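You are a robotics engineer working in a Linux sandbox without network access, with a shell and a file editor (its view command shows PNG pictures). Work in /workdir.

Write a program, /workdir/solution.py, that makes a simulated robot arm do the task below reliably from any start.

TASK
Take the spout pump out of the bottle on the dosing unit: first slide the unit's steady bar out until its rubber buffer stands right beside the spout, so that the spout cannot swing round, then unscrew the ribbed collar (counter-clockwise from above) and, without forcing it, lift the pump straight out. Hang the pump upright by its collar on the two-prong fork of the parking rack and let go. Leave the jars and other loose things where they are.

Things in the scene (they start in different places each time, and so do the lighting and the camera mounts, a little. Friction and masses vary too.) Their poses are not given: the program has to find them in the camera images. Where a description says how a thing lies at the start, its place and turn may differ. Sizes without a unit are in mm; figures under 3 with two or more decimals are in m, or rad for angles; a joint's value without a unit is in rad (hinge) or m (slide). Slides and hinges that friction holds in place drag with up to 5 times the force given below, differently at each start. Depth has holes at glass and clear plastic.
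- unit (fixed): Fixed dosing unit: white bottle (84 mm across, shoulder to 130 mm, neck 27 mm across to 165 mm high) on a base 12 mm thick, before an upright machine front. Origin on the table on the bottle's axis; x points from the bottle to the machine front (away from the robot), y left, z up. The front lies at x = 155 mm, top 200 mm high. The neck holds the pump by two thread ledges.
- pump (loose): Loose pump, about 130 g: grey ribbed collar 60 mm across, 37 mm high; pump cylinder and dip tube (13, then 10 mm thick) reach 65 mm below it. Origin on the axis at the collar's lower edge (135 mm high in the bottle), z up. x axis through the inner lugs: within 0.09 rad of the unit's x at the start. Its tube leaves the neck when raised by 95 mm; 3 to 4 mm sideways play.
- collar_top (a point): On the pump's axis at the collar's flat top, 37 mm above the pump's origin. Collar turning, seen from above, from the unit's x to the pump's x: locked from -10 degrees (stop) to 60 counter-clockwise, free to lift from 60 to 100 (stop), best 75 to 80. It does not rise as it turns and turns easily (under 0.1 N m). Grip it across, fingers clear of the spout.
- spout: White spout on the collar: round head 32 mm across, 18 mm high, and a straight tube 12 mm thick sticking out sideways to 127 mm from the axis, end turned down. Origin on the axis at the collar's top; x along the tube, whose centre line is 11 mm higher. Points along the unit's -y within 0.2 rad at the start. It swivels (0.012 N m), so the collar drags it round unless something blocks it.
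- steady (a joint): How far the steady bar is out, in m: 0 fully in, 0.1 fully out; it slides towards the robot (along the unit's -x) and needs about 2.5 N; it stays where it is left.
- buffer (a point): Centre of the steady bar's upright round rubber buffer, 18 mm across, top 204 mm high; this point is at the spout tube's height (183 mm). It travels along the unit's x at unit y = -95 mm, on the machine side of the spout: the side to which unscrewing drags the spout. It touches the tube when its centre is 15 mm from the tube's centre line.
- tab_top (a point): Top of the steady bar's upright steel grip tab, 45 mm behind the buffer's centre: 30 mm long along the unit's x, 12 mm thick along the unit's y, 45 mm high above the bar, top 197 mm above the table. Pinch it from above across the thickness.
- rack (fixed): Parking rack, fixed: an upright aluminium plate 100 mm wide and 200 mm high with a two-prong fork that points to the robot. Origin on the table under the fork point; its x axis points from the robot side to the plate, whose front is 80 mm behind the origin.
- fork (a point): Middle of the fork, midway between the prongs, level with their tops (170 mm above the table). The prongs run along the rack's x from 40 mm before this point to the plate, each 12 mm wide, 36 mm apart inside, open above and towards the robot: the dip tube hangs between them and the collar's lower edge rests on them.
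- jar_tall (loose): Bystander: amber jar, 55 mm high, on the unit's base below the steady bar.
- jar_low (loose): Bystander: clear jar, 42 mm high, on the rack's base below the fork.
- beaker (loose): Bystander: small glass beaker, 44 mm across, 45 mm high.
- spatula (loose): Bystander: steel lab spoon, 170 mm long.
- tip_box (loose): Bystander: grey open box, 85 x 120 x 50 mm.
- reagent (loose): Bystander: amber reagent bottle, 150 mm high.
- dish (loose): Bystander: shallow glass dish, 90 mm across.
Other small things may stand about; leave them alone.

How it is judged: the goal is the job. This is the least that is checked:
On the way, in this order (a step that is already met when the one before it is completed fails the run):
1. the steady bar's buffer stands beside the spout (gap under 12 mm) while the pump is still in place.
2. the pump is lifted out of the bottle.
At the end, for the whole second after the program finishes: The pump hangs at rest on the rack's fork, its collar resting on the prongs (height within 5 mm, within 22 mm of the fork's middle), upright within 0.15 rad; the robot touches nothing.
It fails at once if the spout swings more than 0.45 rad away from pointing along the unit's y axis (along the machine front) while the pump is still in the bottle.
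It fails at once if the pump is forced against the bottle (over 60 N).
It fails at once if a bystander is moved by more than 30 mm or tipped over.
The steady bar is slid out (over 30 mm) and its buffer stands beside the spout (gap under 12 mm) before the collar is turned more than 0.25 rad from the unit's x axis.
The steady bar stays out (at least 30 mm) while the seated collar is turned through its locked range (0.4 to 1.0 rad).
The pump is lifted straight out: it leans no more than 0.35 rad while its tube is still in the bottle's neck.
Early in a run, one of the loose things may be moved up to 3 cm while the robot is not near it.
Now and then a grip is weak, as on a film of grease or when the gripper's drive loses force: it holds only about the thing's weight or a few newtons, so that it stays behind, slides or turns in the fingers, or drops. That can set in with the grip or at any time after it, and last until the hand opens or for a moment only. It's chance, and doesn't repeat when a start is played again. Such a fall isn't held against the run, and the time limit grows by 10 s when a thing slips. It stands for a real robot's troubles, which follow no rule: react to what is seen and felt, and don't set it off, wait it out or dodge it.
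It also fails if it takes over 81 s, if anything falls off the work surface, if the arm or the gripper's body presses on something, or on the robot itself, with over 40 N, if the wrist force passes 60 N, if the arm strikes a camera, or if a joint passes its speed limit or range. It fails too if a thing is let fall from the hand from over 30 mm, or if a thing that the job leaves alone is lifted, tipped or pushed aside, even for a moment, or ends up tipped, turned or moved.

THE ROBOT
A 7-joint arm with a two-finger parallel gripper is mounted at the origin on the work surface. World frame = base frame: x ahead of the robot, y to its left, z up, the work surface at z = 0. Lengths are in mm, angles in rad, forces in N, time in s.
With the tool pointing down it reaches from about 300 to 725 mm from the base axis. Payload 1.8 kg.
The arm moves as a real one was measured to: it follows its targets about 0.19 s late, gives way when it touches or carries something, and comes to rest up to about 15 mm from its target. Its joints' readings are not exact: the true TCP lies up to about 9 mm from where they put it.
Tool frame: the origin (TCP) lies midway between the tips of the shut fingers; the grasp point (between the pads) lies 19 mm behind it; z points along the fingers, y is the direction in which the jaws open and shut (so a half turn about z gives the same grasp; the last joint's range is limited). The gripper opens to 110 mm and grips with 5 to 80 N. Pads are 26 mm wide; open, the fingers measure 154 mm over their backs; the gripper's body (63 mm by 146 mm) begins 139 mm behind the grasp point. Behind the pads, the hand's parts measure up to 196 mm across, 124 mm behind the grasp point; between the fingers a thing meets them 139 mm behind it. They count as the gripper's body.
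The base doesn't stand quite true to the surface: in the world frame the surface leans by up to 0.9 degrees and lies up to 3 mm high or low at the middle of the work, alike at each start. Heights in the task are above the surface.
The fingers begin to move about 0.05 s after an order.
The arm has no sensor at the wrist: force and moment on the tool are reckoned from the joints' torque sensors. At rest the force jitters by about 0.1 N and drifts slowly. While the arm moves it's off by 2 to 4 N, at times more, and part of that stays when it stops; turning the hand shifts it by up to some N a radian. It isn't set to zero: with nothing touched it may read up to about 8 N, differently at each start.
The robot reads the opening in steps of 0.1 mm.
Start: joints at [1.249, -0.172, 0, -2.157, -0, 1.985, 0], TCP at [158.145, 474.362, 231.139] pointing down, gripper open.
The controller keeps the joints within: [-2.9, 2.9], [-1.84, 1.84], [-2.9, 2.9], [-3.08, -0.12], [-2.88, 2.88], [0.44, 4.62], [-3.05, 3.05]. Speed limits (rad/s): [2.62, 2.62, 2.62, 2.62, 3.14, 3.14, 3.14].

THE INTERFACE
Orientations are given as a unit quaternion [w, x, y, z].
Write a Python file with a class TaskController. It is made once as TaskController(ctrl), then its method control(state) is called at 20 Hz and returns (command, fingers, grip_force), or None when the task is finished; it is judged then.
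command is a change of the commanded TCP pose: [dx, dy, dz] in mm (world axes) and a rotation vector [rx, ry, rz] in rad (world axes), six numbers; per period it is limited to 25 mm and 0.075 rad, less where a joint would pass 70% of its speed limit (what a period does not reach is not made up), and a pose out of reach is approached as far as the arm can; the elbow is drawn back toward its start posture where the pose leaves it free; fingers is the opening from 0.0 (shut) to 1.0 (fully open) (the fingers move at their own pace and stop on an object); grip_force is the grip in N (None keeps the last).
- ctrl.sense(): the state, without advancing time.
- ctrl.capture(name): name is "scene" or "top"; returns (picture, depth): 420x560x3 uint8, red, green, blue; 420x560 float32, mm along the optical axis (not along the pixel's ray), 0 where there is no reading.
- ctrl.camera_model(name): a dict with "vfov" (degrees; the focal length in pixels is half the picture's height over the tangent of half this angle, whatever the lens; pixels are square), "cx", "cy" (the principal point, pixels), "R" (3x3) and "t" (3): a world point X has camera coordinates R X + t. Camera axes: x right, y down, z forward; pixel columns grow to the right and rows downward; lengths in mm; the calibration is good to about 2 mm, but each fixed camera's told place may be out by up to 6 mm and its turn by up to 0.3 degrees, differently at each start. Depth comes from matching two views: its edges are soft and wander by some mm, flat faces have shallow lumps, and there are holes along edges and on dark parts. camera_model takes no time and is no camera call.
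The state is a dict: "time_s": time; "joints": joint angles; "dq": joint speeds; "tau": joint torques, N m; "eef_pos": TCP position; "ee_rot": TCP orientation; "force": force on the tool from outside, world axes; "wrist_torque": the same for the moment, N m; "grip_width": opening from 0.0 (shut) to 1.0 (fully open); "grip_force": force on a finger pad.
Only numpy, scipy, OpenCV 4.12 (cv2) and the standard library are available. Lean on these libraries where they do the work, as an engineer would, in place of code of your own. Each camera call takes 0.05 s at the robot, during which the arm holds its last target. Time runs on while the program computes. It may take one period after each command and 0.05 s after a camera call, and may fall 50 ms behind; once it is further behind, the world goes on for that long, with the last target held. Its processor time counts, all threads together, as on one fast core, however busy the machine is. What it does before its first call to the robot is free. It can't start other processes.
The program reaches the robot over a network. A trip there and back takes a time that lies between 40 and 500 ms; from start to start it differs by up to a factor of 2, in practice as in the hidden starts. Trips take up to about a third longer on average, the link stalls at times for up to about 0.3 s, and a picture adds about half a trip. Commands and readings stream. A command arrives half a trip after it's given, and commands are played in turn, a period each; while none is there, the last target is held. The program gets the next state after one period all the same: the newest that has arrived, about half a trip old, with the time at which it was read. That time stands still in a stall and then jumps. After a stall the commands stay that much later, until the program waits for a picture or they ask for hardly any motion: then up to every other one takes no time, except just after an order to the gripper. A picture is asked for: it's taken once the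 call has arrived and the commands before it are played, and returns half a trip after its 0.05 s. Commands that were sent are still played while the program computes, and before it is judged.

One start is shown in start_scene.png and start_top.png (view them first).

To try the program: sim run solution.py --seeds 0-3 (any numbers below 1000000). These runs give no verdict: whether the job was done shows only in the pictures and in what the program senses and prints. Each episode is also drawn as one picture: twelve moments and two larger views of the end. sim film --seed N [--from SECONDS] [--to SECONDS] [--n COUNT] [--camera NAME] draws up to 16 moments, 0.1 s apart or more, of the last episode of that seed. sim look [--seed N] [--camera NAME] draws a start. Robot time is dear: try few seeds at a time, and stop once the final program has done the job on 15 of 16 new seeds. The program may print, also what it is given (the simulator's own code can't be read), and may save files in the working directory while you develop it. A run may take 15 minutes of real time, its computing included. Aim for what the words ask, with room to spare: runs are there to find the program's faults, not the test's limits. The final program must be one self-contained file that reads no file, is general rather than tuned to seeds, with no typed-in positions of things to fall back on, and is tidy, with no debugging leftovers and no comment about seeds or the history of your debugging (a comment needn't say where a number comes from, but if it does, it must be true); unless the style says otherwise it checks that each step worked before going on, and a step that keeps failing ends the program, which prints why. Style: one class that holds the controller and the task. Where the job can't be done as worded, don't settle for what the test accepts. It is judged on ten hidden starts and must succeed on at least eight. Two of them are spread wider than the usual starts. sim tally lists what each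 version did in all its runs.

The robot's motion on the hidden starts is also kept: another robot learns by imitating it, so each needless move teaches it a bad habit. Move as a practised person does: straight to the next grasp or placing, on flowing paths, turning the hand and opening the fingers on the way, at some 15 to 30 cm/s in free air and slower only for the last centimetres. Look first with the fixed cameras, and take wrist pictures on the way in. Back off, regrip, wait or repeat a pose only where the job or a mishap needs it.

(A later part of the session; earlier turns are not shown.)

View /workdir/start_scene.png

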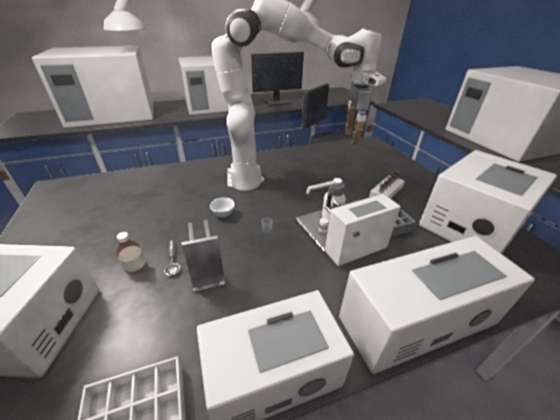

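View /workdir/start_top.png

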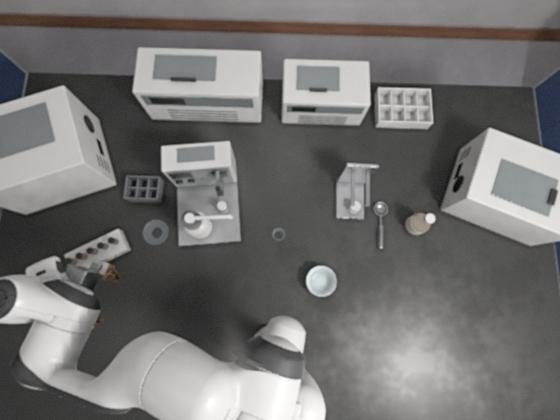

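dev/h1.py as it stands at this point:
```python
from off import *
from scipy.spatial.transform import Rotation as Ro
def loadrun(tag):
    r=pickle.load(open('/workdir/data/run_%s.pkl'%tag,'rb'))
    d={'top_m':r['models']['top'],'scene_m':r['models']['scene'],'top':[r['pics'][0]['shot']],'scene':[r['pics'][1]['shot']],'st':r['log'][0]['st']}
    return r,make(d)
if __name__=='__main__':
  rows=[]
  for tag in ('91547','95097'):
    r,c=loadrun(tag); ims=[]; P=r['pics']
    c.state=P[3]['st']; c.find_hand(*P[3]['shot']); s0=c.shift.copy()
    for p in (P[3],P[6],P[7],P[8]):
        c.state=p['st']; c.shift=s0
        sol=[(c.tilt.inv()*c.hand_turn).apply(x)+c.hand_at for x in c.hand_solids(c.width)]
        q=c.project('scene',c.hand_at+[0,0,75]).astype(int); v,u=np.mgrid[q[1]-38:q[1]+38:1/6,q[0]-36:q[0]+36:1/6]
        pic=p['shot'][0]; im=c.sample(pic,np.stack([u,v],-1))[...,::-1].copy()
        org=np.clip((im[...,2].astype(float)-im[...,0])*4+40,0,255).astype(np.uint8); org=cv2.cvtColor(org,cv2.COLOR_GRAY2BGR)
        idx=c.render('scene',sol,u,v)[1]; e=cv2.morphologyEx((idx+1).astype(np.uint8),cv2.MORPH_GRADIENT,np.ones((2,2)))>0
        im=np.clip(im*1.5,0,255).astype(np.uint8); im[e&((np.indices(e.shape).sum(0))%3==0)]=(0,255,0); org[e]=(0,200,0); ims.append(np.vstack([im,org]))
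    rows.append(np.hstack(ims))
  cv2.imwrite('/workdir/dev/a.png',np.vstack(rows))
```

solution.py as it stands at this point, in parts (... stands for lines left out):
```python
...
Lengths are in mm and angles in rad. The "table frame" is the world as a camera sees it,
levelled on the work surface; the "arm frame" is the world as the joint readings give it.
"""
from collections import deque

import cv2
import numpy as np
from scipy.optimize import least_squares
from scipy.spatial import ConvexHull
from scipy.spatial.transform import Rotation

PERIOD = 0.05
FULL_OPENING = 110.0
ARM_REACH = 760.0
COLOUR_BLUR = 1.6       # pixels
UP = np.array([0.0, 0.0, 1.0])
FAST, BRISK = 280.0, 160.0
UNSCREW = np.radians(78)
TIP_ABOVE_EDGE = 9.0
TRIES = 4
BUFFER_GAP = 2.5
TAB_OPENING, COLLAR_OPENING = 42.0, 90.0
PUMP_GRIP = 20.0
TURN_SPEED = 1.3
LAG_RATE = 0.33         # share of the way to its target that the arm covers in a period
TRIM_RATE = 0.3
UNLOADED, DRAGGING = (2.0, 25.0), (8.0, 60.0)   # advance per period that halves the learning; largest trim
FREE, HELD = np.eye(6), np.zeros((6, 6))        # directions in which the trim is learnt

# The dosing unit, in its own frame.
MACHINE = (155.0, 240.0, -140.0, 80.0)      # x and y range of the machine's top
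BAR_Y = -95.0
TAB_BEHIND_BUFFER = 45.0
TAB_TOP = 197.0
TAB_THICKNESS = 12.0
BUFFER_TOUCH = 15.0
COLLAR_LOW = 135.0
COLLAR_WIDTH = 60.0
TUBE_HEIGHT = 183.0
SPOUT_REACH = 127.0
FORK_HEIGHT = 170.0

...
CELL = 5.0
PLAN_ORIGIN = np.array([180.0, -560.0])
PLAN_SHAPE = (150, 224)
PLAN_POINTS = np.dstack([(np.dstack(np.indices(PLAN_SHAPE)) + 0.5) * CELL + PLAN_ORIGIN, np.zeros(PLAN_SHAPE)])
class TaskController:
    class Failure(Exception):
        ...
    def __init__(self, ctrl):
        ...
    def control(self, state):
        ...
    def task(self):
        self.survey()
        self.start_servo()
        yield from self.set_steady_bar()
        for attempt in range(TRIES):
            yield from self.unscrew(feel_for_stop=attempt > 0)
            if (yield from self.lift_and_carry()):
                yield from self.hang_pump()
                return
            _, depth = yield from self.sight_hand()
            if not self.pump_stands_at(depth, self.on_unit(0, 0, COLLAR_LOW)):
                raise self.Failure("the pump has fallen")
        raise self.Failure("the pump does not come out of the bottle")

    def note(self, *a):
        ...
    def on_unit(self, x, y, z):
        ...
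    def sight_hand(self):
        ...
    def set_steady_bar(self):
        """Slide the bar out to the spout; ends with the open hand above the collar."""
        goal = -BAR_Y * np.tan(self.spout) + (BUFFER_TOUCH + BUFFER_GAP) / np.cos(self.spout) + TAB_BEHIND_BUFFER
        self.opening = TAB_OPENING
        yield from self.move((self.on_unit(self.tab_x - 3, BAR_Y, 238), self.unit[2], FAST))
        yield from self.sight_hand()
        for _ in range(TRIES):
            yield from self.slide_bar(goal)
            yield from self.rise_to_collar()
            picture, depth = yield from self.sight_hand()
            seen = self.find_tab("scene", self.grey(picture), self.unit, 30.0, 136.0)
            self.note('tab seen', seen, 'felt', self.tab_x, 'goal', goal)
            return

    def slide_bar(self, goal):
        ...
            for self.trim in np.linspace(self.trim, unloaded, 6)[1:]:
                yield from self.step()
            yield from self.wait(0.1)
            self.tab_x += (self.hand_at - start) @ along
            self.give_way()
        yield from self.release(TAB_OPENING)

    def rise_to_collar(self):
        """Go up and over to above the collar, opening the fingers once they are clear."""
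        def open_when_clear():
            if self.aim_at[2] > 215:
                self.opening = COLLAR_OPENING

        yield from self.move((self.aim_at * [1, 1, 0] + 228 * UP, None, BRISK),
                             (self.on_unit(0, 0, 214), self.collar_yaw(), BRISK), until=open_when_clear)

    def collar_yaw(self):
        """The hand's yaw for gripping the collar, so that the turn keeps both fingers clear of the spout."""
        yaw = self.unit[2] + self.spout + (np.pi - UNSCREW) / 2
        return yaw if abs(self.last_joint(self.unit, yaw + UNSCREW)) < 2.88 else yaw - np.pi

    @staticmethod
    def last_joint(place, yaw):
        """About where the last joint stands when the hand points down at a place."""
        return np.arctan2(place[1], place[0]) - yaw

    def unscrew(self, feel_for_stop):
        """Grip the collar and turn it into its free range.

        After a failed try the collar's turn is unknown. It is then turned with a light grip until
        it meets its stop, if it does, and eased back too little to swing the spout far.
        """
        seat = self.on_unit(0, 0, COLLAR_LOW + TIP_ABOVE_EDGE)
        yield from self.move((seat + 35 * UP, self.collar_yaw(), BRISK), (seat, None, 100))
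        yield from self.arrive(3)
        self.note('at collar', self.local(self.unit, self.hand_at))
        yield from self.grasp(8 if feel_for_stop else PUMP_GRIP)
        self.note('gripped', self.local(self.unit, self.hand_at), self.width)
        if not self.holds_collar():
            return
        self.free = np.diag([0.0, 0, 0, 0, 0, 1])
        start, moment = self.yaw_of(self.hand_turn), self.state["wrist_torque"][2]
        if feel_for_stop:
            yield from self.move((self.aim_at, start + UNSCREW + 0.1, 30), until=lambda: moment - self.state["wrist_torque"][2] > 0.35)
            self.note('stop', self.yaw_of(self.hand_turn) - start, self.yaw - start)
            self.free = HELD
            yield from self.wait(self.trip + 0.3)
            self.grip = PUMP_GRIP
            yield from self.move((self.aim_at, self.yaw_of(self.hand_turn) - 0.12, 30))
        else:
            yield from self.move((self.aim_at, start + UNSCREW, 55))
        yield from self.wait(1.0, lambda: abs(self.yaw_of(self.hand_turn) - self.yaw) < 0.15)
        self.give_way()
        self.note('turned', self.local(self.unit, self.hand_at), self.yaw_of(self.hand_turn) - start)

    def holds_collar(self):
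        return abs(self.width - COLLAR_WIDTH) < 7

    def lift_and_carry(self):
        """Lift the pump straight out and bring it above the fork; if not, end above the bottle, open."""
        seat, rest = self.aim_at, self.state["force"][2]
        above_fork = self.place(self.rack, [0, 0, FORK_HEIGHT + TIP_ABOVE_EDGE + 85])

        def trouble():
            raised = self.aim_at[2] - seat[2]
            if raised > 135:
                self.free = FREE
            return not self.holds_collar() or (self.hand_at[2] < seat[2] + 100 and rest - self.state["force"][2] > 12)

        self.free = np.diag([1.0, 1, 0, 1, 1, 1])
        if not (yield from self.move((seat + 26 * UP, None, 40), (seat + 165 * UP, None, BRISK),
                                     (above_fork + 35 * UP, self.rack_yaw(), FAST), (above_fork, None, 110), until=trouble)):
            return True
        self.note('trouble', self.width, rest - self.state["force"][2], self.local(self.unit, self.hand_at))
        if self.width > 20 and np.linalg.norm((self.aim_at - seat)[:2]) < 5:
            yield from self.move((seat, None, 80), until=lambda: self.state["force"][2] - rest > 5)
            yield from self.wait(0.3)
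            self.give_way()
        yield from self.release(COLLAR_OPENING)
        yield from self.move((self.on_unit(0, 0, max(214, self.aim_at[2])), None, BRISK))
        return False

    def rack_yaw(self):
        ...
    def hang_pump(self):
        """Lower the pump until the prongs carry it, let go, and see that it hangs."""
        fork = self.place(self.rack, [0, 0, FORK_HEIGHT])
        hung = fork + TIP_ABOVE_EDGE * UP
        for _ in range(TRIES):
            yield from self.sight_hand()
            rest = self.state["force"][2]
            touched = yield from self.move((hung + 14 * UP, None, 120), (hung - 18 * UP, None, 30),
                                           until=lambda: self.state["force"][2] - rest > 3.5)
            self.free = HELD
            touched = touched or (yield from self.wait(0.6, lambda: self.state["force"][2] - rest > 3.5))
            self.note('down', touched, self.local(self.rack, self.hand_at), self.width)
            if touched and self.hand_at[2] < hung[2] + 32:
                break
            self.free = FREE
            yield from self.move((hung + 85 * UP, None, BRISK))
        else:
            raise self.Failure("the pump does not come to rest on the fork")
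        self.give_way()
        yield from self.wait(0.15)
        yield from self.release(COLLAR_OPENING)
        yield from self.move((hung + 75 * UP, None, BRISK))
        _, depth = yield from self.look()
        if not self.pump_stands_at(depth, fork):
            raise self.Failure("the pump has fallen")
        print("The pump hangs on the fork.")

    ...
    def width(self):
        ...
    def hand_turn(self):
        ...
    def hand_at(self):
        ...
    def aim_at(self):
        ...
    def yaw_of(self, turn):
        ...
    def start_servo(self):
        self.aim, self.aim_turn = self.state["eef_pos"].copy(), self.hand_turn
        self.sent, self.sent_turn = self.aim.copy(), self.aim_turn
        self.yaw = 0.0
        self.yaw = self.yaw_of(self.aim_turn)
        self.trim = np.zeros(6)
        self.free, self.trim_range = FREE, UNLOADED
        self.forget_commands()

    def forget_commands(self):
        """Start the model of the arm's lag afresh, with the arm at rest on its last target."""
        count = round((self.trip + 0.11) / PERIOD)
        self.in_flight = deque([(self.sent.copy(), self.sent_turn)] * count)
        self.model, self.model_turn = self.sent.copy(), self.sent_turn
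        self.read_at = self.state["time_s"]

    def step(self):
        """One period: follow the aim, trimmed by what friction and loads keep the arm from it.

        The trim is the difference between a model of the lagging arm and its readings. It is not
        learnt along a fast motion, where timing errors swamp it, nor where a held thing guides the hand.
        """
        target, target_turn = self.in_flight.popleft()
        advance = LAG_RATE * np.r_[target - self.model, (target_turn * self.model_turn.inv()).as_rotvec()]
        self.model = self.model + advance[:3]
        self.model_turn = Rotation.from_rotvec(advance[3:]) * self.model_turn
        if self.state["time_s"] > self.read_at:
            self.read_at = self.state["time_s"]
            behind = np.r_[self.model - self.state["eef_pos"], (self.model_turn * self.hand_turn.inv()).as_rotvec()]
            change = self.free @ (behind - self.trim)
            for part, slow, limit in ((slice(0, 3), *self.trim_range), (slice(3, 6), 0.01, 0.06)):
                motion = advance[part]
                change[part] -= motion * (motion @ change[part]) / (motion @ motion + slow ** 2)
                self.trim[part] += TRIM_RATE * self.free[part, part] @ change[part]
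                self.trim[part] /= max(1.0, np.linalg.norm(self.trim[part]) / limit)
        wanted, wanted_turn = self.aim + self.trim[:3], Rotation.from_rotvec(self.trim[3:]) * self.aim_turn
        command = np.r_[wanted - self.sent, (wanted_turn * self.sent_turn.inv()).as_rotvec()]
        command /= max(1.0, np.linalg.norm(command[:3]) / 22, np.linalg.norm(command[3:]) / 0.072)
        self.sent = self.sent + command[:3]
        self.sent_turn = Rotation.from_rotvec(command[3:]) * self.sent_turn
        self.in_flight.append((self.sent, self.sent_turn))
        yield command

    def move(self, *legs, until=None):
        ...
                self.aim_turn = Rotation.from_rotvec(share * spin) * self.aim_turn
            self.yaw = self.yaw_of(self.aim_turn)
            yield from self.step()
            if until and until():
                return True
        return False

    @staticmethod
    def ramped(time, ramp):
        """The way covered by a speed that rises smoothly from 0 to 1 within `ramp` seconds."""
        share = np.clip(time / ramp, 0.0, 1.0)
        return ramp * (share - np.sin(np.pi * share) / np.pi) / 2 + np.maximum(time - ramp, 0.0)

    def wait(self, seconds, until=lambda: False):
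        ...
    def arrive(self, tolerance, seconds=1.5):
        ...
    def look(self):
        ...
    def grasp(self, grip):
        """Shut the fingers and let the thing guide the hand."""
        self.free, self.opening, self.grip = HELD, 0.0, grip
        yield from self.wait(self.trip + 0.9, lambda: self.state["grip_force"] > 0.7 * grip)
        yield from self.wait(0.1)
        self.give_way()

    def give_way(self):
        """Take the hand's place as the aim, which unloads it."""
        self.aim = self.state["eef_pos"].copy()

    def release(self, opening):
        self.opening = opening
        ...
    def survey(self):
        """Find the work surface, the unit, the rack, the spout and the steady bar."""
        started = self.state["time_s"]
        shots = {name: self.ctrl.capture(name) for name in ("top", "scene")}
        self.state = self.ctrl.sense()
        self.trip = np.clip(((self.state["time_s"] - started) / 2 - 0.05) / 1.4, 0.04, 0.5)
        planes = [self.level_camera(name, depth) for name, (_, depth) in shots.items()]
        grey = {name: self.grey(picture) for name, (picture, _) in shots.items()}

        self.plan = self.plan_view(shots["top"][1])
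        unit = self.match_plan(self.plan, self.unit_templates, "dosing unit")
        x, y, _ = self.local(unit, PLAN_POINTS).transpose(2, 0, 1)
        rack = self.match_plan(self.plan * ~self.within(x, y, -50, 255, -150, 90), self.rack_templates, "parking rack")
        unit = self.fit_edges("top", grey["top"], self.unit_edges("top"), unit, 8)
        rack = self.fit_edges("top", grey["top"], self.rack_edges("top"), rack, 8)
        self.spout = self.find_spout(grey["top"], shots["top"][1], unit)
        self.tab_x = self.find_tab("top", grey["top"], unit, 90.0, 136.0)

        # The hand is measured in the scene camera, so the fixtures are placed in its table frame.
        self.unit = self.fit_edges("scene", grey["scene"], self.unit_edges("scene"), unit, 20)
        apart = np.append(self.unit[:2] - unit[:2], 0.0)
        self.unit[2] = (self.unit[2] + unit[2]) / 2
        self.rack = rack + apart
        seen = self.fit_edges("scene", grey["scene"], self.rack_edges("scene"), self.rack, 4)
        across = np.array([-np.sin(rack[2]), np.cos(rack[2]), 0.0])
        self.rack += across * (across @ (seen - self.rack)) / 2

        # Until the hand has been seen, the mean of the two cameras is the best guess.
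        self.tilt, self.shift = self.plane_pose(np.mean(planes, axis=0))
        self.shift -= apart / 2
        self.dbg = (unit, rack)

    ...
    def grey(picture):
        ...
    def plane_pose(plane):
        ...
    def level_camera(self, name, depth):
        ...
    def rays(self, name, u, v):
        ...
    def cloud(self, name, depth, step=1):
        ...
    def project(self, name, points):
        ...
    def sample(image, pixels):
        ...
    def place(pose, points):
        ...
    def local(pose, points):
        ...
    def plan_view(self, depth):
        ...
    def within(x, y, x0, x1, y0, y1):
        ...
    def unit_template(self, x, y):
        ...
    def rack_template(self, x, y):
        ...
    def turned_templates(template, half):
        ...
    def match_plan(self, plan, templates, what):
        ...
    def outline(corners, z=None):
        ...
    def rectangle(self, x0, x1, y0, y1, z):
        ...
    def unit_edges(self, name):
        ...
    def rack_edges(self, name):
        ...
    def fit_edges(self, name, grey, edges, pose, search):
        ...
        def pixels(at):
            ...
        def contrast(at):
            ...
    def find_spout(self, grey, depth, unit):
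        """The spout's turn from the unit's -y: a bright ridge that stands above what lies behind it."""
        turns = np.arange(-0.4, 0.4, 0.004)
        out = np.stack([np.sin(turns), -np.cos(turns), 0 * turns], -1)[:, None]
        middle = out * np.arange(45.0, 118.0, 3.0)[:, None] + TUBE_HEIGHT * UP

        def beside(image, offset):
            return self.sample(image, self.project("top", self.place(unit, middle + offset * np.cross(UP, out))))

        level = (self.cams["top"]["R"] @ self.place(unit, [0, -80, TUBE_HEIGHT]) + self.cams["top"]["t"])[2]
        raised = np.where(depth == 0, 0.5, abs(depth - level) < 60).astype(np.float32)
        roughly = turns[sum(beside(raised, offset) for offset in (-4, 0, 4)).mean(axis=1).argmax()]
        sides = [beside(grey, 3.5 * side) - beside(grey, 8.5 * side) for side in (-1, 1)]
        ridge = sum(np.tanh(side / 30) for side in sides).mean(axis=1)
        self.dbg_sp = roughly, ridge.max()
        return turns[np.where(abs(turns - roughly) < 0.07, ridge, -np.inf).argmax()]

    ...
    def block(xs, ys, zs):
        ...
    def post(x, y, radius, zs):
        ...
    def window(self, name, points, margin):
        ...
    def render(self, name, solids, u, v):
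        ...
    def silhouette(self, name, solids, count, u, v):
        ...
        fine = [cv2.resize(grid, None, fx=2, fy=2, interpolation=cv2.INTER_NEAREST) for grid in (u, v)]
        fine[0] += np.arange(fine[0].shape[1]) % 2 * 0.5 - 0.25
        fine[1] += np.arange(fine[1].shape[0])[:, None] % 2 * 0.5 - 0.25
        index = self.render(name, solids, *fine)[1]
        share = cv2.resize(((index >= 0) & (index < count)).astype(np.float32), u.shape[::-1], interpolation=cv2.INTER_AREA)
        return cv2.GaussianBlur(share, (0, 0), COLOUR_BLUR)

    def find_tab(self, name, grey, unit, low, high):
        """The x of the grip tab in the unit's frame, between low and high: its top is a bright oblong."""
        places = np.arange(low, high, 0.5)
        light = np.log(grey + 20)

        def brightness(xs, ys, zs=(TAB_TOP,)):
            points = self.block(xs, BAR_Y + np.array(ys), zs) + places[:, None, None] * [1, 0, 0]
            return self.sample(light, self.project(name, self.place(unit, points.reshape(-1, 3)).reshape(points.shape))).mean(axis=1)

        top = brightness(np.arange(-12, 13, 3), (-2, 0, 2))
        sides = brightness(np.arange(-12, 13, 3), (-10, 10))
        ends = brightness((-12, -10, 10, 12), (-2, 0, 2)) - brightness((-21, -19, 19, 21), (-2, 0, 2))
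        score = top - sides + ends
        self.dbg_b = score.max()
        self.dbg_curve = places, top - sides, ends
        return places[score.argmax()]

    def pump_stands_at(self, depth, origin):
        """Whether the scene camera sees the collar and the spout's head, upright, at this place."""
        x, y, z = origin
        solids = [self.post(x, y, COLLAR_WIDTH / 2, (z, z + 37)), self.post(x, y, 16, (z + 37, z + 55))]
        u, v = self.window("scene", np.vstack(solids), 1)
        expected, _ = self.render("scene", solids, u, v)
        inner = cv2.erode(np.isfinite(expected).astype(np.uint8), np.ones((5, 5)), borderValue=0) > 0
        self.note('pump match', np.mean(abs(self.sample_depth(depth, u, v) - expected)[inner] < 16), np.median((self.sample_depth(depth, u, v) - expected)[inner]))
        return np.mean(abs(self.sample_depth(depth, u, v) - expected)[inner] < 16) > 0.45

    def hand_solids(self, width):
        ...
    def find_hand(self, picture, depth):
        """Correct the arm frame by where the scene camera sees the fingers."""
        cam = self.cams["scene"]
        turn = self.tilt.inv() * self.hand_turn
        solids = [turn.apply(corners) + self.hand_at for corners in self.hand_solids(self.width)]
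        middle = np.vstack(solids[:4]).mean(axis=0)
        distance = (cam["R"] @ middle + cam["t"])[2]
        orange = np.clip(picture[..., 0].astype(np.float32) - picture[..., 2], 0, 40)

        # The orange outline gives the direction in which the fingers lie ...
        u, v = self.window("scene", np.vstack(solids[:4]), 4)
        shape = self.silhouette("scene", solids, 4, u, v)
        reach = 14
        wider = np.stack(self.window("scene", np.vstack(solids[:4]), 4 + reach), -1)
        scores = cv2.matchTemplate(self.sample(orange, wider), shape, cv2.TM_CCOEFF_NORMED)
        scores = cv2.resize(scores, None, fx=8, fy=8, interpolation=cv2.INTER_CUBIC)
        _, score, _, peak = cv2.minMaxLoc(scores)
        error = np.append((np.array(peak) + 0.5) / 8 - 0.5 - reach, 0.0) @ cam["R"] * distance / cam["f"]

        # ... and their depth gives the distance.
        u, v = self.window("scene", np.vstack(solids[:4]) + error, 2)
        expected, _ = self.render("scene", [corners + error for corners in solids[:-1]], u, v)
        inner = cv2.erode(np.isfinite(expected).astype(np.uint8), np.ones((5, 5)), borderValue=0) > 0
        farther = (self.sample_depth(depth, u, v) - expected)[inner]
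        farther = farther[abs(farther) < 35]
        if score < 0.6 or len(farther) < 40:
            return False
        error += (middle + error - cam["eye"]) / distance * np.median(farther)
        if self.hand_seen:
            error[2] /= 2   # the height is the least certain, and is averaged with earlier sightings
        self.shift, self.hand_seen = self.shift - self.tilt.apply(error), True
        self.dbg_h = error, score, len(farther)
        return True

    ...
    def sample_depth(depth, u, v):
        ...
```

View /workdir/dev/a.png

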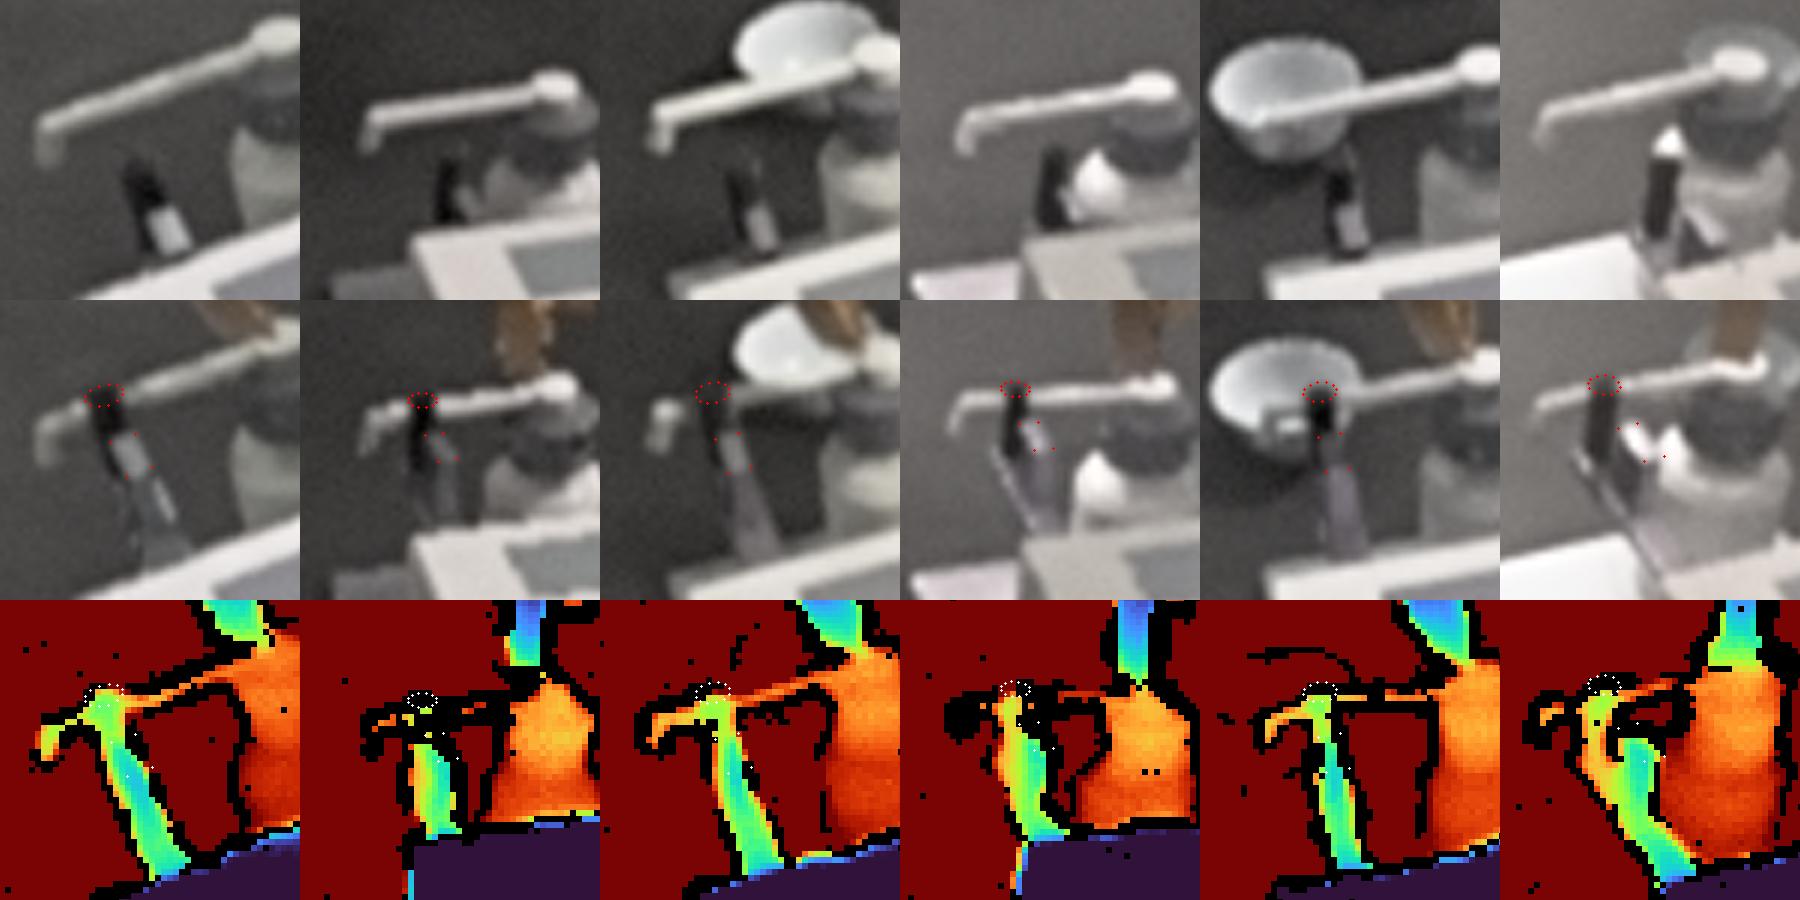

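```bash
cd /workdir; cat > dev/t2.py <<'E'
from h1 import *
def curves(c,pic,dep):
    xs=np.arange(35,136,.5); cam=c.cams['scene']
    def pts(P): 
        P=np.array(P,float)+[0,-95,0]+xs[:,None,None]*[1,0,0]; return c.place(c.unit,P.reshape(-1,3)).reshape(P.shape)
    def fit(P):
        W=pts(P); uv=c.project('scene',W); d=c.sample_depth(dep,uv[...,0],uv[...,1]); r=d-(W@cam['R'][2]+cam['t'][2])
        return np.where(d==0,.15,np.exp(-.5*((r-2)/5)**2)).mean(1)
    L=np.log(c.grey(pic)+20); br=lambda P:c.sample(L,c.project('scene',pts(P))).mean(1)
    rear=fit(c.block([15],[-2,0,2],np.arange(160,193,4))); top=fit(c.block(np.arange(-10,12,4),[-2,0,2],[197]))
    e=c.local(c.unit,cam['eye'])-[30,-95,0]; e=e[:2]/np.linalg.norm(e[:2])
    buf=fit([(-45+9*e[0]+k*e[1],9*e[1]-k*e[0],z) for k in(-2,0,2) for z in (190,194,198,202)]+list(c.block([-47,-43],[-2,2],[204])))
    c.find_tab('scene',c.grey(pic),c.unit,35,136); _,a,b=c.dbg_curve
    dark=br(c.block([-12,-9,-6],[-2,0,2],[197]))-br([(-45+9*e[0]+k*e[1],9*e[1]-k*e[0],z) for k in(-2,0,2) for z in (192,196,200)])
    return xs,[rear,top,buf,(a+b)/2,dark]
cases=[]
for tag in sys.argv[1:]:
    r,c=loadrun(tag); p=r['pics'][3]; cases.append((c,p['shot'],p['tab']))
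for k in range(12): d=load(k); c=make(d); cases.append((c,d['scene'][0],c.tab_x))
ims=[]
for c,shot,x in cases:
    xs,C=curves(c,*shot); tot=C[0]+.5*C[1]+C[2]+.5*C[3]+.5*C[4]
    print('%.1f'%x,np.array([xs[y.argmax()]-x for y in C+[tot]]),np.array([y.max() for y in C+[tot]]))
    im=np.full((200,420,3),255,np.uint8); cv2.line(im,(int((x-35)*4),0),(int((x-35)*4),200),(0,200,255))
    for y,col in zip(C+[tot/2],((0,0,220),(0,160,0),(220,0,0),(200,0,200),(180,180,0),(0,0,0))): cv2.polylines(im,[np.c_[(xs-35)*4,160-y*110].astype(np.int32)],False,col,1,cv2.LINE_AA)
    ims.append(im)
ims+=[ims[0]*0]*(-len(ims)%4)
cv2.imwrite('/workdir/dev/a.png',np.vstack([np.hstack(ims[i:i+4]) for i in range(0,len(ims),4)]))
E
python3 dev/t2.py 91547 16855 76335 43825 95097 54728
```

View /workdir/dev/a.png

```text
64.6 [ 2.85 10.85  2.35 -3.15  1.85  2.85] [0.65 0.4  0.79 0.66 1.4  2.59]
63.3 [ -1.83 -25.83  48.17  -4.33   2.17  -3.33] [0.77 0.15 0.37 0.43 1.48 2.02]
63.7 [-2.22  2.28 -1.22 -2.22  1.78 -2.22] [0.69 0.42 0.61 0.59 0.88 2.19]
51.2 [-2.73  2.77 -3.23 -5.23  2.77 -2.73] [0.57 0.17 0.5  0.54 1.3  1.93]
64.8 [-1.26  6.74  0.74 27.74  2.74 -0.26] [0.76 0.46 0.54 0.29 1.18 2.13]
55.2 [-1.19  0.81  0.81 -3.69  1.31  0.81] [0.41 0.35 0.71 0.52 1.39 2.1 ]
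128.5 [-47.  -52.5   5.   -3.    4.    1. ] [0.3  0.22 0.44 0.93 1.61 1.64]
127.5 [-53.5 -46.   -2.5  -5.5   1.   -2.5] [0.5  0.33 0.47 0.43 1.14 1.37]
127.5 [-53.    0.    0.5  -3.    3.   -2.5] [0.37 0.6  0.62 0.76 0.96 1.85]
124.0 [-58.  -48.   -4.5  -0.5   5.5  -1.5] [0.22 0.38 0.55 0.72 1.38 1.65]
129.0 [-52.5 -44.   -1.5  -3.5   1.5  -1. ] [0.32 0.6  0.66 0.62 0.7  1.64]
126.0 [-30.    2.5   7.5  -2.    2.   -2.5] [0.22 0.25 0.29 0.73 1.46 1.54]
124.5 [-39.5   6.5   0.   -2.    4.    0.5] [0.4  0.53 0.49 0.41 1.19 1.53]
126.0 [-54.5 -46.5   0.5  -0.5   2.5   0.5] [0.58 0.37 0.71 0.37 1.14 1.75]
126.5 [-55. -48.   0. -22.  -2.   0.] [0.68 0.54 0.65 0.45 1.29 1.63]
124.5 [-49.    3.    1.5  -1.5   5.5   1.5] [0.41 0.61 0.88 0.75 1.64 2.52]
128.5 [-48.    5.5   3.   -7.5   3.5   1.5] [0.74 0.59 0.92 0.43 1.58 2.11]
124.5 [-49.5   3.5   3.5  -0.5   1.5   2. ] [0.73 0.87 0.71 0.58 1.14 2.11]
```

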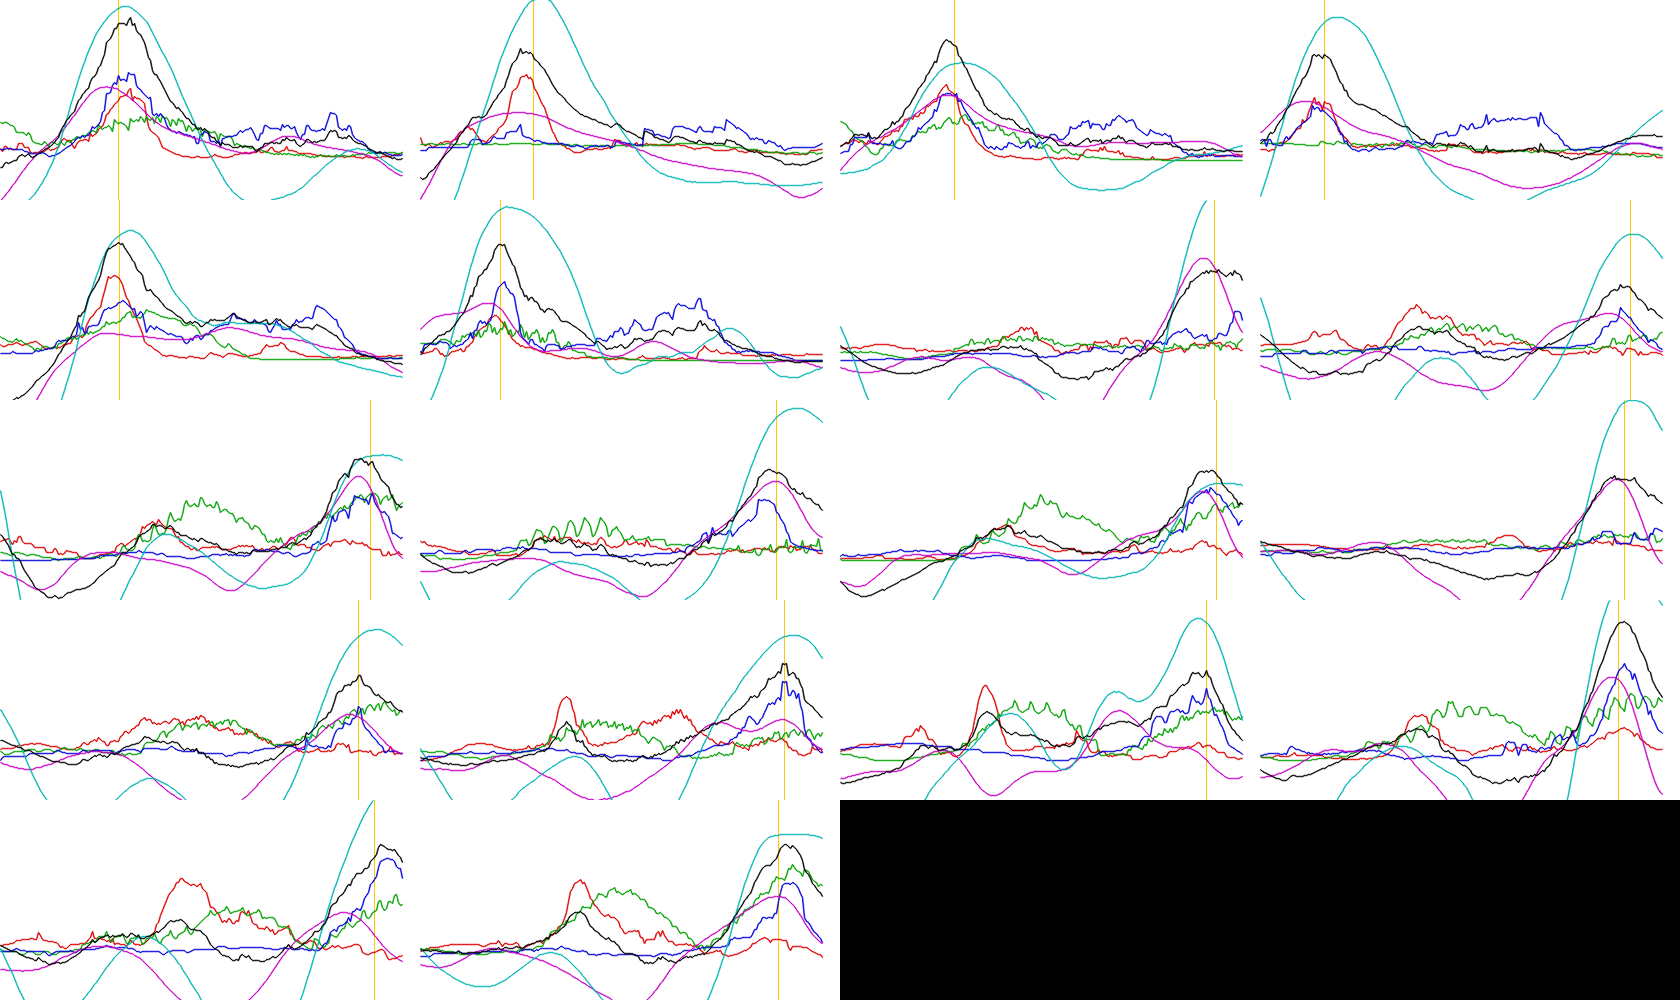

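```bash
cd /workdir; cat > dev/s2.py <<'E'
import numpy as np,itertools
from collections import deque
def sim(d,lat,defl,tau,dist,K,extra,vmin,pre):
    rec=deque([0.]*round((lat+extra)/.05)); q=deque([0.]*round(d/.05)); cmd=0;f=0;x=0;v=0;T=None;back=0
    for i in range(140):
        left=dist-x
        if T is None:
            if left<2+.2*v*0: T=i*.05; c0=cmd
            else:
                ahead=max(0,pre-cmd)
                v=np.clip(max(K*(left+ahead-sum(rec)),vmin),v-20,min(80,v+15)); rec.append(v*.05); rec.popleft(); cmd+=v*.05
        else: cmd=max(x,cmd-(c0-dist)/5)
        q.append(cmd); f+=(q.popleft()-f)*.4; x+=max(0,f-defl-x)*(1-np.exp(-.05/tau))
    return T or 7,x-dist
for K,extra,vmin in itertools.product((2,3,4),(.2,.3,.4),(6,12)):
    R=np.array([sim(d,d+e,df,tau,dist,K,extra,vmin,0) for d in(.25,.35,.45) for e in(-.1,0,.1) for df in(8,20,38) for tau in(.12,.25) for dist in(15,45,75)])
    print(K,extra,vmin,'T mean %.2f max %.2f  over mean %.1f max %.1f min %.1f'%(R[:,0].mean(),R[:,0].max(),R[:,1].mean(),R[:,1].max(),R[:,1].min()))
E
python3 dev/s2.py
```

```text
2 0.2 6 T mean 2.85 max 5.05  over mean 1.4 max 7.1 min -0.2
2 0.2 12 T mean 2.71 max 4.75  over mean 3.6 max 8.5 min 1.5
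2 0.3 6 T mean 3.22 max 5.40  over mean 0.8 max 3.5 min -0.2
2 0.3 12 T mean 2.96 max 4.75  over mean 3.2 max 5.8 min 1.5
2 0.4 6 T mean 3.57 max 5.70  over mean 0.6 max 1.6 min -0.2
2 0.4 12 T mean 3.16 max 4.75  over mean 3.2 max 4.8 min 1.5
3 0.2 6 T mean 2.46 max 4.40  over mean 2.3 max 10.7 min -0.2
3 0.2 12 T mean 2.39 max 4.20  over mean 4.2 max 11.5 min 1.7
3 0.3 6 T mean 2.81 max 4.75  over mean 1.1 max 5.6 min -0.2
3 0.3 12 T mean 2.64 max 4.45  over mean 3.5 max 7.4 min 1.6
3 0.4 6 T mean 3.15 max 5.10  over mean 0.7 max 2.6 min -0.2
3 0.4 12 T mean 2.86 max 4.55  over mean 3.2 max 5.2 min 1.5
4 0.2 6 T mean 2.29 max 4.10  over mean 2.8 max 12.1 min -0.2
4 0.2 12 T mean 2.24 max 3.95  over mean 4.7 max 12.9 min 1.6
4 0.3 6 T mean 2.61 max 4.45  over mean 1.4 max 6.7 min -0.2
4 0.3 12 T mean 2.48 max 4.15  over mean 3.7 max 8.1 min 1.5
4 0.4 6 T mean 2.92 max 4.85  over mean 0.9 max 3.3 min -0.2
4 0.4 12 T mean 2.69 max 4.35  over mean 3.3 max 5.7 min 1.5
```

```bash
cd /workdir; python3 - <<'E'
s=open('solution.py').read()
def rep(a,b,n=1):
    global s
    assert s.count(a)>=1,a
    s=s.replace(a,b)
def cut(a,b,new):
    global s
    i=s.index(a); j=s.index(b,i); s=s[:i]+new+s[j:]
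cut("    def find_tab(","    def pump_stands_at(",'''    def along_bar(self, unit, points):
        """Points given relative to the foot of the tab's middle, for each of the tab's possible places."""
        return self.place(unit, np.asarray(points) + TAB_PLACES[:, None, None] * [1, 0, 0] + [0, BAR_Y, 0])

    def bar_brightness(self, name, grey, unit, points):
        return np.log(self.sample(grey, self.project(name, self.along_bar(unit, points))).clip(0) + 20).mean(axis=1)

    def tab_contrast(self, name, grey, unit):
        """For each possible place of the tab, how much its top looks like a bright oblong."""
        def brightness(xs, ys):
            return self.bar_brightness(name, grey, unit, self.block(xs, ys, [TAB_TOP]))

        length, middle = np.arange(-12, 13, 3), (-2, 0, 2)
        return (brightness(length, middle) - brightness(length, (-10, 10))
                + brightness((-12, -10, 10, 12), middle) - brightness((-21, -19, 19, 21), middle))

    def find_tab(self, picture, depth):
        """The tab's x on the unit, from the depth and brightness of tab and buffer in the scene camera."""
        grey, cam = self.grey(picture), self.cams["scene"]

        def depth_fit(points):
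            points = self.along_bar(self.unit, points)
            seen = self.sample_depth(depth, *np.moveaxis(self.project("scene", points), -1, 0))
            off = seen - self.distance(points) - 2
            return np.where(seen == 0, 0.15, np.exp(-off ** 2 / 50)).mean(axis=1)

        x, y, _ = self.local(self.unit, cam["eye"]) - [30, BAR_Y, 0]
        buffer = self.place([-TAB_BEHIND_BUFFER, 0, np.arctan2(y, x)], self.block([9], (-2, 0, 2), (191, 194, 197, 200)))
        tab_end = self.block((-12, -9, -6), (-2, 0, 2), [TAB_TOP])
        blackness = self.bar_brightness("scene", grey, self.unit, tab_end) - self.bar_brightness("scene", grey, self.unit, buffer)
        score = (depth_fit(self.block([15], (-2, 0, 2), np.arange(160, 193, 4))) + depth_fit(buffer)
                 + 0.7 * blackness + 0.25 * self.tab_contrast("scene", grey, self.unit))
        return TAB_PLACES[gaussian_filter1d(score, 4).argmax()]

''')
rep("from scipy.optimize","from scipy.ndimage import gaussian_filter1d\nfrom scipy.optimize")
rep('''self.tab_x = self.find_tab("top", grey["top"], unit, 90.0, 136.0)''','''self.tab_x = TAB_PLACES[np.where(TAB_PLACES > 95, self.tab_contrast("top", grey["top"], unit), -np.inf).argmax()]''')
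rep("TAB_THICKNESS = 12.0","TAB_THICKNESS = 12.0\nTAB_PLACES = np.arange(28.0, 133.0, 0.5)")
rep('''    @staticmethod
    def sample(image''','''    def distance(self, points, name="scene"):
        """The depth at which a camera sees points."""
        return points @ self.cams[name]["R"][2] + self.cams[name]["t"][2]

    @staticmethod
    def sample(image''')
rep('''(cam["R"] @ middle + cam["t"])[2]''','self.distance(middle)')
rep('''(self.cams["top"]["R"] @ self.place(unit, [0, -80, TUBE_HEIGHT]) + self.cams["top"]["t"])[2]''','self.distance(self.place(unit, [0, -80, TUBE_HEIGHT]), "top")')
cut('''            picture, depth = yield from self.sight_hand()
            seen''','''    def rise_to_collar''','''            shot = yield from self.sight_hand()
            self.note('tab felt', self.tab_x, 'goal', goal)
            self.tab_x = self.find_tab(*shot)
            self.note('tab seen', self.tab_x)
            if self.tab_x < goal + 5.5:
                return
            self.opening = TAB_OPENING
            yield from self.move((self.on_unit(self.tab_x - 3, BAR_Y, 224), self.unit[2], BRISK))
        raise self.Failure("the steady bar does not come out to the spout")

    def slide_bar(self, goal):
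        """Pinch the tab, pull it to x = goal and let go."""
        pinch = self.on_unit(self.tab_x - 3, BAR_Y, TAB_TOP - 27)
        yield from self.move((pinch + 42 * UP, self.unit[2], BRISK), (pinch, None, 100))
        yield from self.arrive(4)
        self.note('at tab', self.local(self.unit, self.hand_at))
        yield from self.grasp(35)
        self.note('pinched', self.local(self.unit, self.hand_at), self.width, 'latency', self.latency)
        if abs(self.width - TAB_THICKNESS) < 4.5:
            start = self.hand_at
            yield from self.drag(self.place([0, 0, self.unit[2]], [-1, 0, 0]), self.tab_x - goal)
            self.note('slid', self.local(self.unit, self.hand_at))
            self.tab_x -= np.linalg.norm(self.hand_at - start)
        yield from self.release(TAB_OPENING)

    def drag(self, direction, distance):
        """Pull a held slide along. The arm gives way to the drag, so the aim has to run ahead.

        The aim advances by what is left of the way, less the advances that the readings cannot show yet.
        """
        direction, start = self.tilt.apply(direction), self.state["eef_pos"].copy()
        unseen = deque([0.0], maxlen=round((self.latency + 0.3) / PERIOD))
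        for _ in range(round(5.5 / PERIOD)):
            left = distance - (self.state["eef_pos"] - start) @ direction
            ahead = (self.aim - self.state["eef_pos"]) @ direction - sum(unseen)
            if left < 2.5 or ahead > 55:
                break
            unseen.append(np.clip(max(0.2 * (left - sum(unseen)), 0.3), unseen[-1] - 1, min(unseen[-1] + 0.75, 4)))
            self.aim = self.aim + unseen[-1] * direction
            yield from self.step()
        # Unbend the arm, or it would spring away when the fingers open.
        for self.aim in np.linspace(self.aim, self.state["eef_pos"] + 3 * direction, 6)[1:]:
            yield from self.step()
        yield from self.wait(0.15)

''')
rep('''            for part, slow, limit in ((slice(0, 3), *self.trim_range), (slice(3, 6), 0.01, 0.06)):
                motion = advance[part]
''','''            for part, slow, limit in ((slice(0, 3), 1.2, 20.0), (slice(3, 6), 0.008, 0.06)):
                motion = self.lately[part]
''')
rep('''        if self.state["time_s"] > self.read_at:''','''        self.lately = 0.75 * self.lately + 0.4 * advance
        if self.state["time_s"] > self.read_at:''')
rep('''        self.read_at = self.state["time_s"]

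    def step''','''        self.read_at, self.lately = self.state["time_s"], np.zeros(6)

    def step''')
rep("self.free, self.trim_range = FREE, UNLOADED","self.free = FREE")
cut("UNLOADED, DRAGGING","FREE, HELD","")
cut('''        self.free, self.opening, self.grip = HELD''','''    def give_way''','''        self.free, self.opening, self.grip = HELD, 0.0, grip
        self.latency, before = 0.0, self.width
        while self.width > before - 1 and self.latency < 0.8:
            self.latency += PERIOD
            yield from self.step()
        yield from self.wait(0.6, lambda: self.state["grip_force"] > 0.7 * grip)
        yield from self.wait(0.1)
        self.give_way()

''')
cut("    def unscrew(","    def holds_collar",'''    def unscrew(self, by_feel):
        """Grip the collar and turn it into its free range.

        After a failed try the collar's turn is unknown. It is then turned under a light pull,
        until it rises.
        """
        seat = self.on_unit(0, 0, COLLAR_LOW + TIP_ABOVE_EDGE)
        yield from self.move((seat + 35 * UP, self.collar_yaw(), BRISK), (seat, None, 100))
        yield from self.arrive(3)
        self.note('at collar', self.local(self.unit, self.hand_at))
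        yield from self.grasp(PUMP_GRIP)
        self.note('gripped', self.local(self.unit, self.hand_at), self.width)
        self.seat, self.seat_force = self.aim_at, self.state["force"][2]
        if not self.holds_collar():
            return
        self.free = np.diag([0.0, 0, 0, 0, 0, 1])
        start = self.yaw_of(self.hand_turn)
        if by_feel:
            def risen():
                return self.hand_at[2] > self.seat[2] + 6

            yield from self.move((self.seat + 16 * UP, None, 40))
            if not (yield from self.wait(0.6, risen)):
                yield from self.move((self.aim_at, start + UNSCREW, 25), until=risen)
            self.note('feel', self.local(self.unit, self.hand_at), self.state['force'][2] - self.seat_force)
        else:
            yield from self.move((self.seat, start + UNSCREW, 55))
        yield from self.wait(1.0, lambda: abs(self.yaw_of(self.hand_turn) - self.yaw) < 0.2)
        self.aim[:2] = self.state["eef_pos"][:2]
        self.note('turned', self.local(self.unit, self.hand_at), self.yaw_of(self.hand_turn) - start)

''')
rep("feel_for_stop=attempt","by_feel=attempt")
rep('''        seat, rest = self.aim_at, self.state["force"][2]
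''','''        seat, rest = np.append(self.aim_at[:2], self.seat[2]), self.seat_force
''')
open('solution.py','w').write(s)
E
python3 dev/mk.py; sim run dev/run.py --seeds 7-14 | grep -v -E "drawn|printed|rack turn 0.0|hand \("
```

```text
seed 7: ran (23.74 s, 0.65 s of it while the program computed)
  peaks (forces smoothed over 0.04 s; joint_speed as a share of its limit): {'wrist_N': 8.0, 'joint_speed': 0.31}
    tag 16430 unit [466.13 -54.86  -0.11] rack [508.36 112.62   0.13] spout -0.012 tab 129.0 trip 0.15
    5.98 [94] at tab [124.11 -93.57 172.87]
    6.43 [103] pinched [127.15 -96.4  169.13] 10.249 latency 0.25
    9.53 [165] slid [ 60.87 -96.07 168.89]
    11.90 [205] tab felt 62.716 goal 61.361
    11.90 [205] tab seen 58.0
    13.35 [234] at collar [ -2.43   0.27 142.55]
    13.80 [243] gripped [ -0.15  -0.33 143.09] 57.459
    15.60 [279] turned [ -0.01  -1.19 143.13] 1.202
    20.59 [373] down True [ -1.04   2.01 177.92] 57.562
    22.38 [404] pump match 0.994 2.8234253
    The pump hangs on the fork.
seed 8: ran (24.04 s, 0.44 s of it while the program computed)
  peaks (forces smoothed over 0.04 s; joint_speed as a share of its limit): {'wrist_N': 12.21, 'joint_speed': 0.29}
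    tag 40689 unit [420.08 208.94   0.11] rack [ 523.42 -127.1    -0.06] spout -0.140 tab 126.5 trip 0.14
    5.24 [77] at tab [120.77 -95.85 172.2 ]
    5.69 [86] pinched [ 125.78 -100.43  168.77] 10.042 latency 0.25
    8.84 [149] slid [  49.92 -100.03  168.66]
    11.30 [188] tab felt 50.632 goal 49.285
    11.30 [188] tab seen 48.5
    12.90 [220] at collar [ -2.5   -0.02 142.67]
    13.36 [229] gripped [ -0.44   0.5  144.37] 57.769
    15.16 [265] turned [ -0.55   2.08 144.59] 1.187
    20.88 [372] down True [ -3.67   2.23 179.64] 57.769
    22.68 [402] pump match 0.98 -0.5654907
    The pump hangs on the fork.
seed 9: ran (24.34 s, 0.65 s of it while the program computed)
  peaks (forces smoothed over 0.04 s; joint_speed as a share of its limit): {'wrist_N': 9.64, 'joint_speed': 0.43}
    tag 620 unit [ 513.92 -197.38    0.11] rack [565.83 220.89   0.16] spout 0.008 tab 124.5 trip 0.12
    6.29 [102] at tab [123.68 -95.5  170.31]
    6.69 [110] pinched [122.33 -98.17 166.28] 10.146 latency 0.2
    9.65 [169] slid [ 62.47 -97.98 166.04]
    11.87 [209] tab felt 64.639 goal 63.261
    11.87 [209] tab seen 65.0
    13.02 [232] at collar [ -2.     1.47 143.97]
    13.43 [240] gripped [  0.14   0.48 143.78] 57.562
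    15.17 [275] turned [  0.31   0.63 143.96] 1.197
    21.06 [388] down True [ -2.22  -2.35 178.44] 57.562
    22.91 [419] pump match 0.962 -1.7904358
    The pump hangs on the fork.
seed 10: ran (23.36 s, 0.68 s of it while the program computed)
  peaks (forces smoothed over 0.04 s; joint_speed as a share of its limit): {'wrist_N': 5.86, 'joint_speed': 0.31}
    tag 48812 unit [460.81 262.99  -0.14] rack [561.22 -97.14   0.14] spout 0.064 tab 124.5 trip 0.18
    5.27 [77] at tab [118.67 -95.23 172.55]
    5.82 [88] pinched [122.52 -95.78 169.61] 9.939 latency 0.25
    8.37 [139] slid [ 66.88 -95.18 169.42]
    10.71 [179] tab felt 68.855 goal 68.624
    10.71 [179] tab seen 67.5
    12.03 [205] at collar [ -1.94  -1.91 143.35]
    12.47 [214] gripped [ -0.03  -0.53 143.95] 57.459
    14.32 [251] turned [  1.11  -1.41 144.06] 1.169
    20.20 [361] down True [ -1.72   1.86 180.76] 57.459
    21.98 [391] pump match 0.996 3.033081
    The pump hangs on the fork.
seed 11: ran (23.67 s, 0.24 s of it while the program computed)
  peaks (forces smoothed over 0.04 s; joint_speed as a share of its limit): {'wrist_N': 9.27, 'joint_speed': 0.3}
    tag 65605 unit [369.26 306.6   -0.19] rack [ 497.26 -255.62   -0.14] spout -0.016 tab 128.5 trip 0.16
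    4.66 [71] at tab [128.32 -93.7  170.81]
    5.16 [81] pinched [128.77 -97.41 167.51] 9.939 latency 0.3
    8.21 [142] slid [ 61.99 -96.91 167.05]
    10.53 [182] tab felt 61.711 goal 60.982
    10.53 [182] tab seen 62.0
    11.64 [204] at collar [ -0.5    0.03 146.81]
    12.14 [214] gripped [  0.12   1.   142.91] 57.666
    13.94 [250] turned [ -1.48   2.54 143.31] 1.187
    20.47 [374] down True [ -2.67   3.48 180.05] 57.666
    22.28 [404] pump match 0.987 1.0577087
    The pump hangs on the fork.
seed 12: ran (24.07 s, 0.3 s of it while the program computed)
  peaks (forces smoothed over 0.04 s; joint_speed as a share of its limit): {'wrist_N': 6.29, 'joint_speed': 0.3}
    tag 93225 unit [490.66 -89.28  -0.13] rack [404.73 322.87  -0.16] spout -0.060 tab 128.5 trip 0.11
    5.95 [97] at tab [123.42 -92.22 171.94]
    6.41 [106] pinched [127.14 -97.3  169.56] 10.042 latency 0.2
    9.19 [162] slid [ 56.54 -97.26 169.42]
    11.40 [201] tab felt 57.896 goal 56.825
    11.40 [201] tab seen 56.5
    12.76 [228] at collar [ -2.12  -0.1  142.32]
    13.20 [237] gripped [  0.42  -0.44 142.94] 57.459
    14.96 [272] turned [  0.66   0.43 143.09] 1.162
    20.90 [385] down True [ -0.05   0.28 178.27] 57.459
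    22.70 [416] pump match 0.991 -3.8486328
    The pump hangs on the fork.
seed 13: ran (24.71 s, 0.24 s of it while the program computed)
  peaks (forces smoothed over 0.04 s; joint_speed as a share of its limit): {'wrist_N': 12.29, 'joint_speed': 0.3}
    tag 88317 unit [ 398.31 -135.17   -0.1 ] rack [423.38 226.3   -0.2 ] spout -0.080 tab 125.5 trip 0.16
    6.01 [98] at tab [120.26 -93.31 171.06]
    6.51 [108] pinched [125.28 -96.85 168.98] 10.146 latency 0.25
    9.05 [159] slid [ 54.07 -96.74 168.85]
    11.45 [198] tab felt 54.281 goal 54.94
    11.45 [198] tab seen 54.5
    13.21 [233] at collar [ -2.08  -1.19 142.22]
    13.71 [243] gripped [  0.5   -0.96 144.25] 57.459
    15.51 [279] turned [  0.86   1.41 144.33] 1.183
    21.22 [387] down True [ -1.5   -3.03 180.71] 57.459
    23.31 [417] pump match 0.976 -1.390625
    The pump hangs on the fork.
seed 14: ran (25.94 s, 0.32 s of it while the program computed)
  peaks (forces smoothed over 0.04 s; joint_speed as a share of its limit): {'wrist_N': 10.61, 'joint_speed': 0.43}
    tag 43832 unit [ 376.73 -229.19    0.15] rack [564.48 257.43   0.08] spout 0.132 tab 129.0 trip 0.14
    6.15 [101] at tab [124.34 -93.08 171.87]
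    6.60 [110] pinched [128.4  -96.81 169.15] 10.353 latency 0.25
    9.60 [170] slid [ 75.47 -96.4  168.9 ]
    12.73 [227] tab felt 76.072 goal 75.267
    12.73 [227] tab seen 75.0
    14.12 [255] at collar [ -1.54   1.81 142.36]
    14.58 [264] gripped [  1.41   1.23 143.06] 57.562
    16.38 [300] turned [  0.41   1.46 143.37] 1.203
    22.73 [421] down True [ -3.35  -1.28 177.81] 57.562
    24.57 [452] pump match 0.92 -4.057251
    The pump hangs on the fork.
8 run
```

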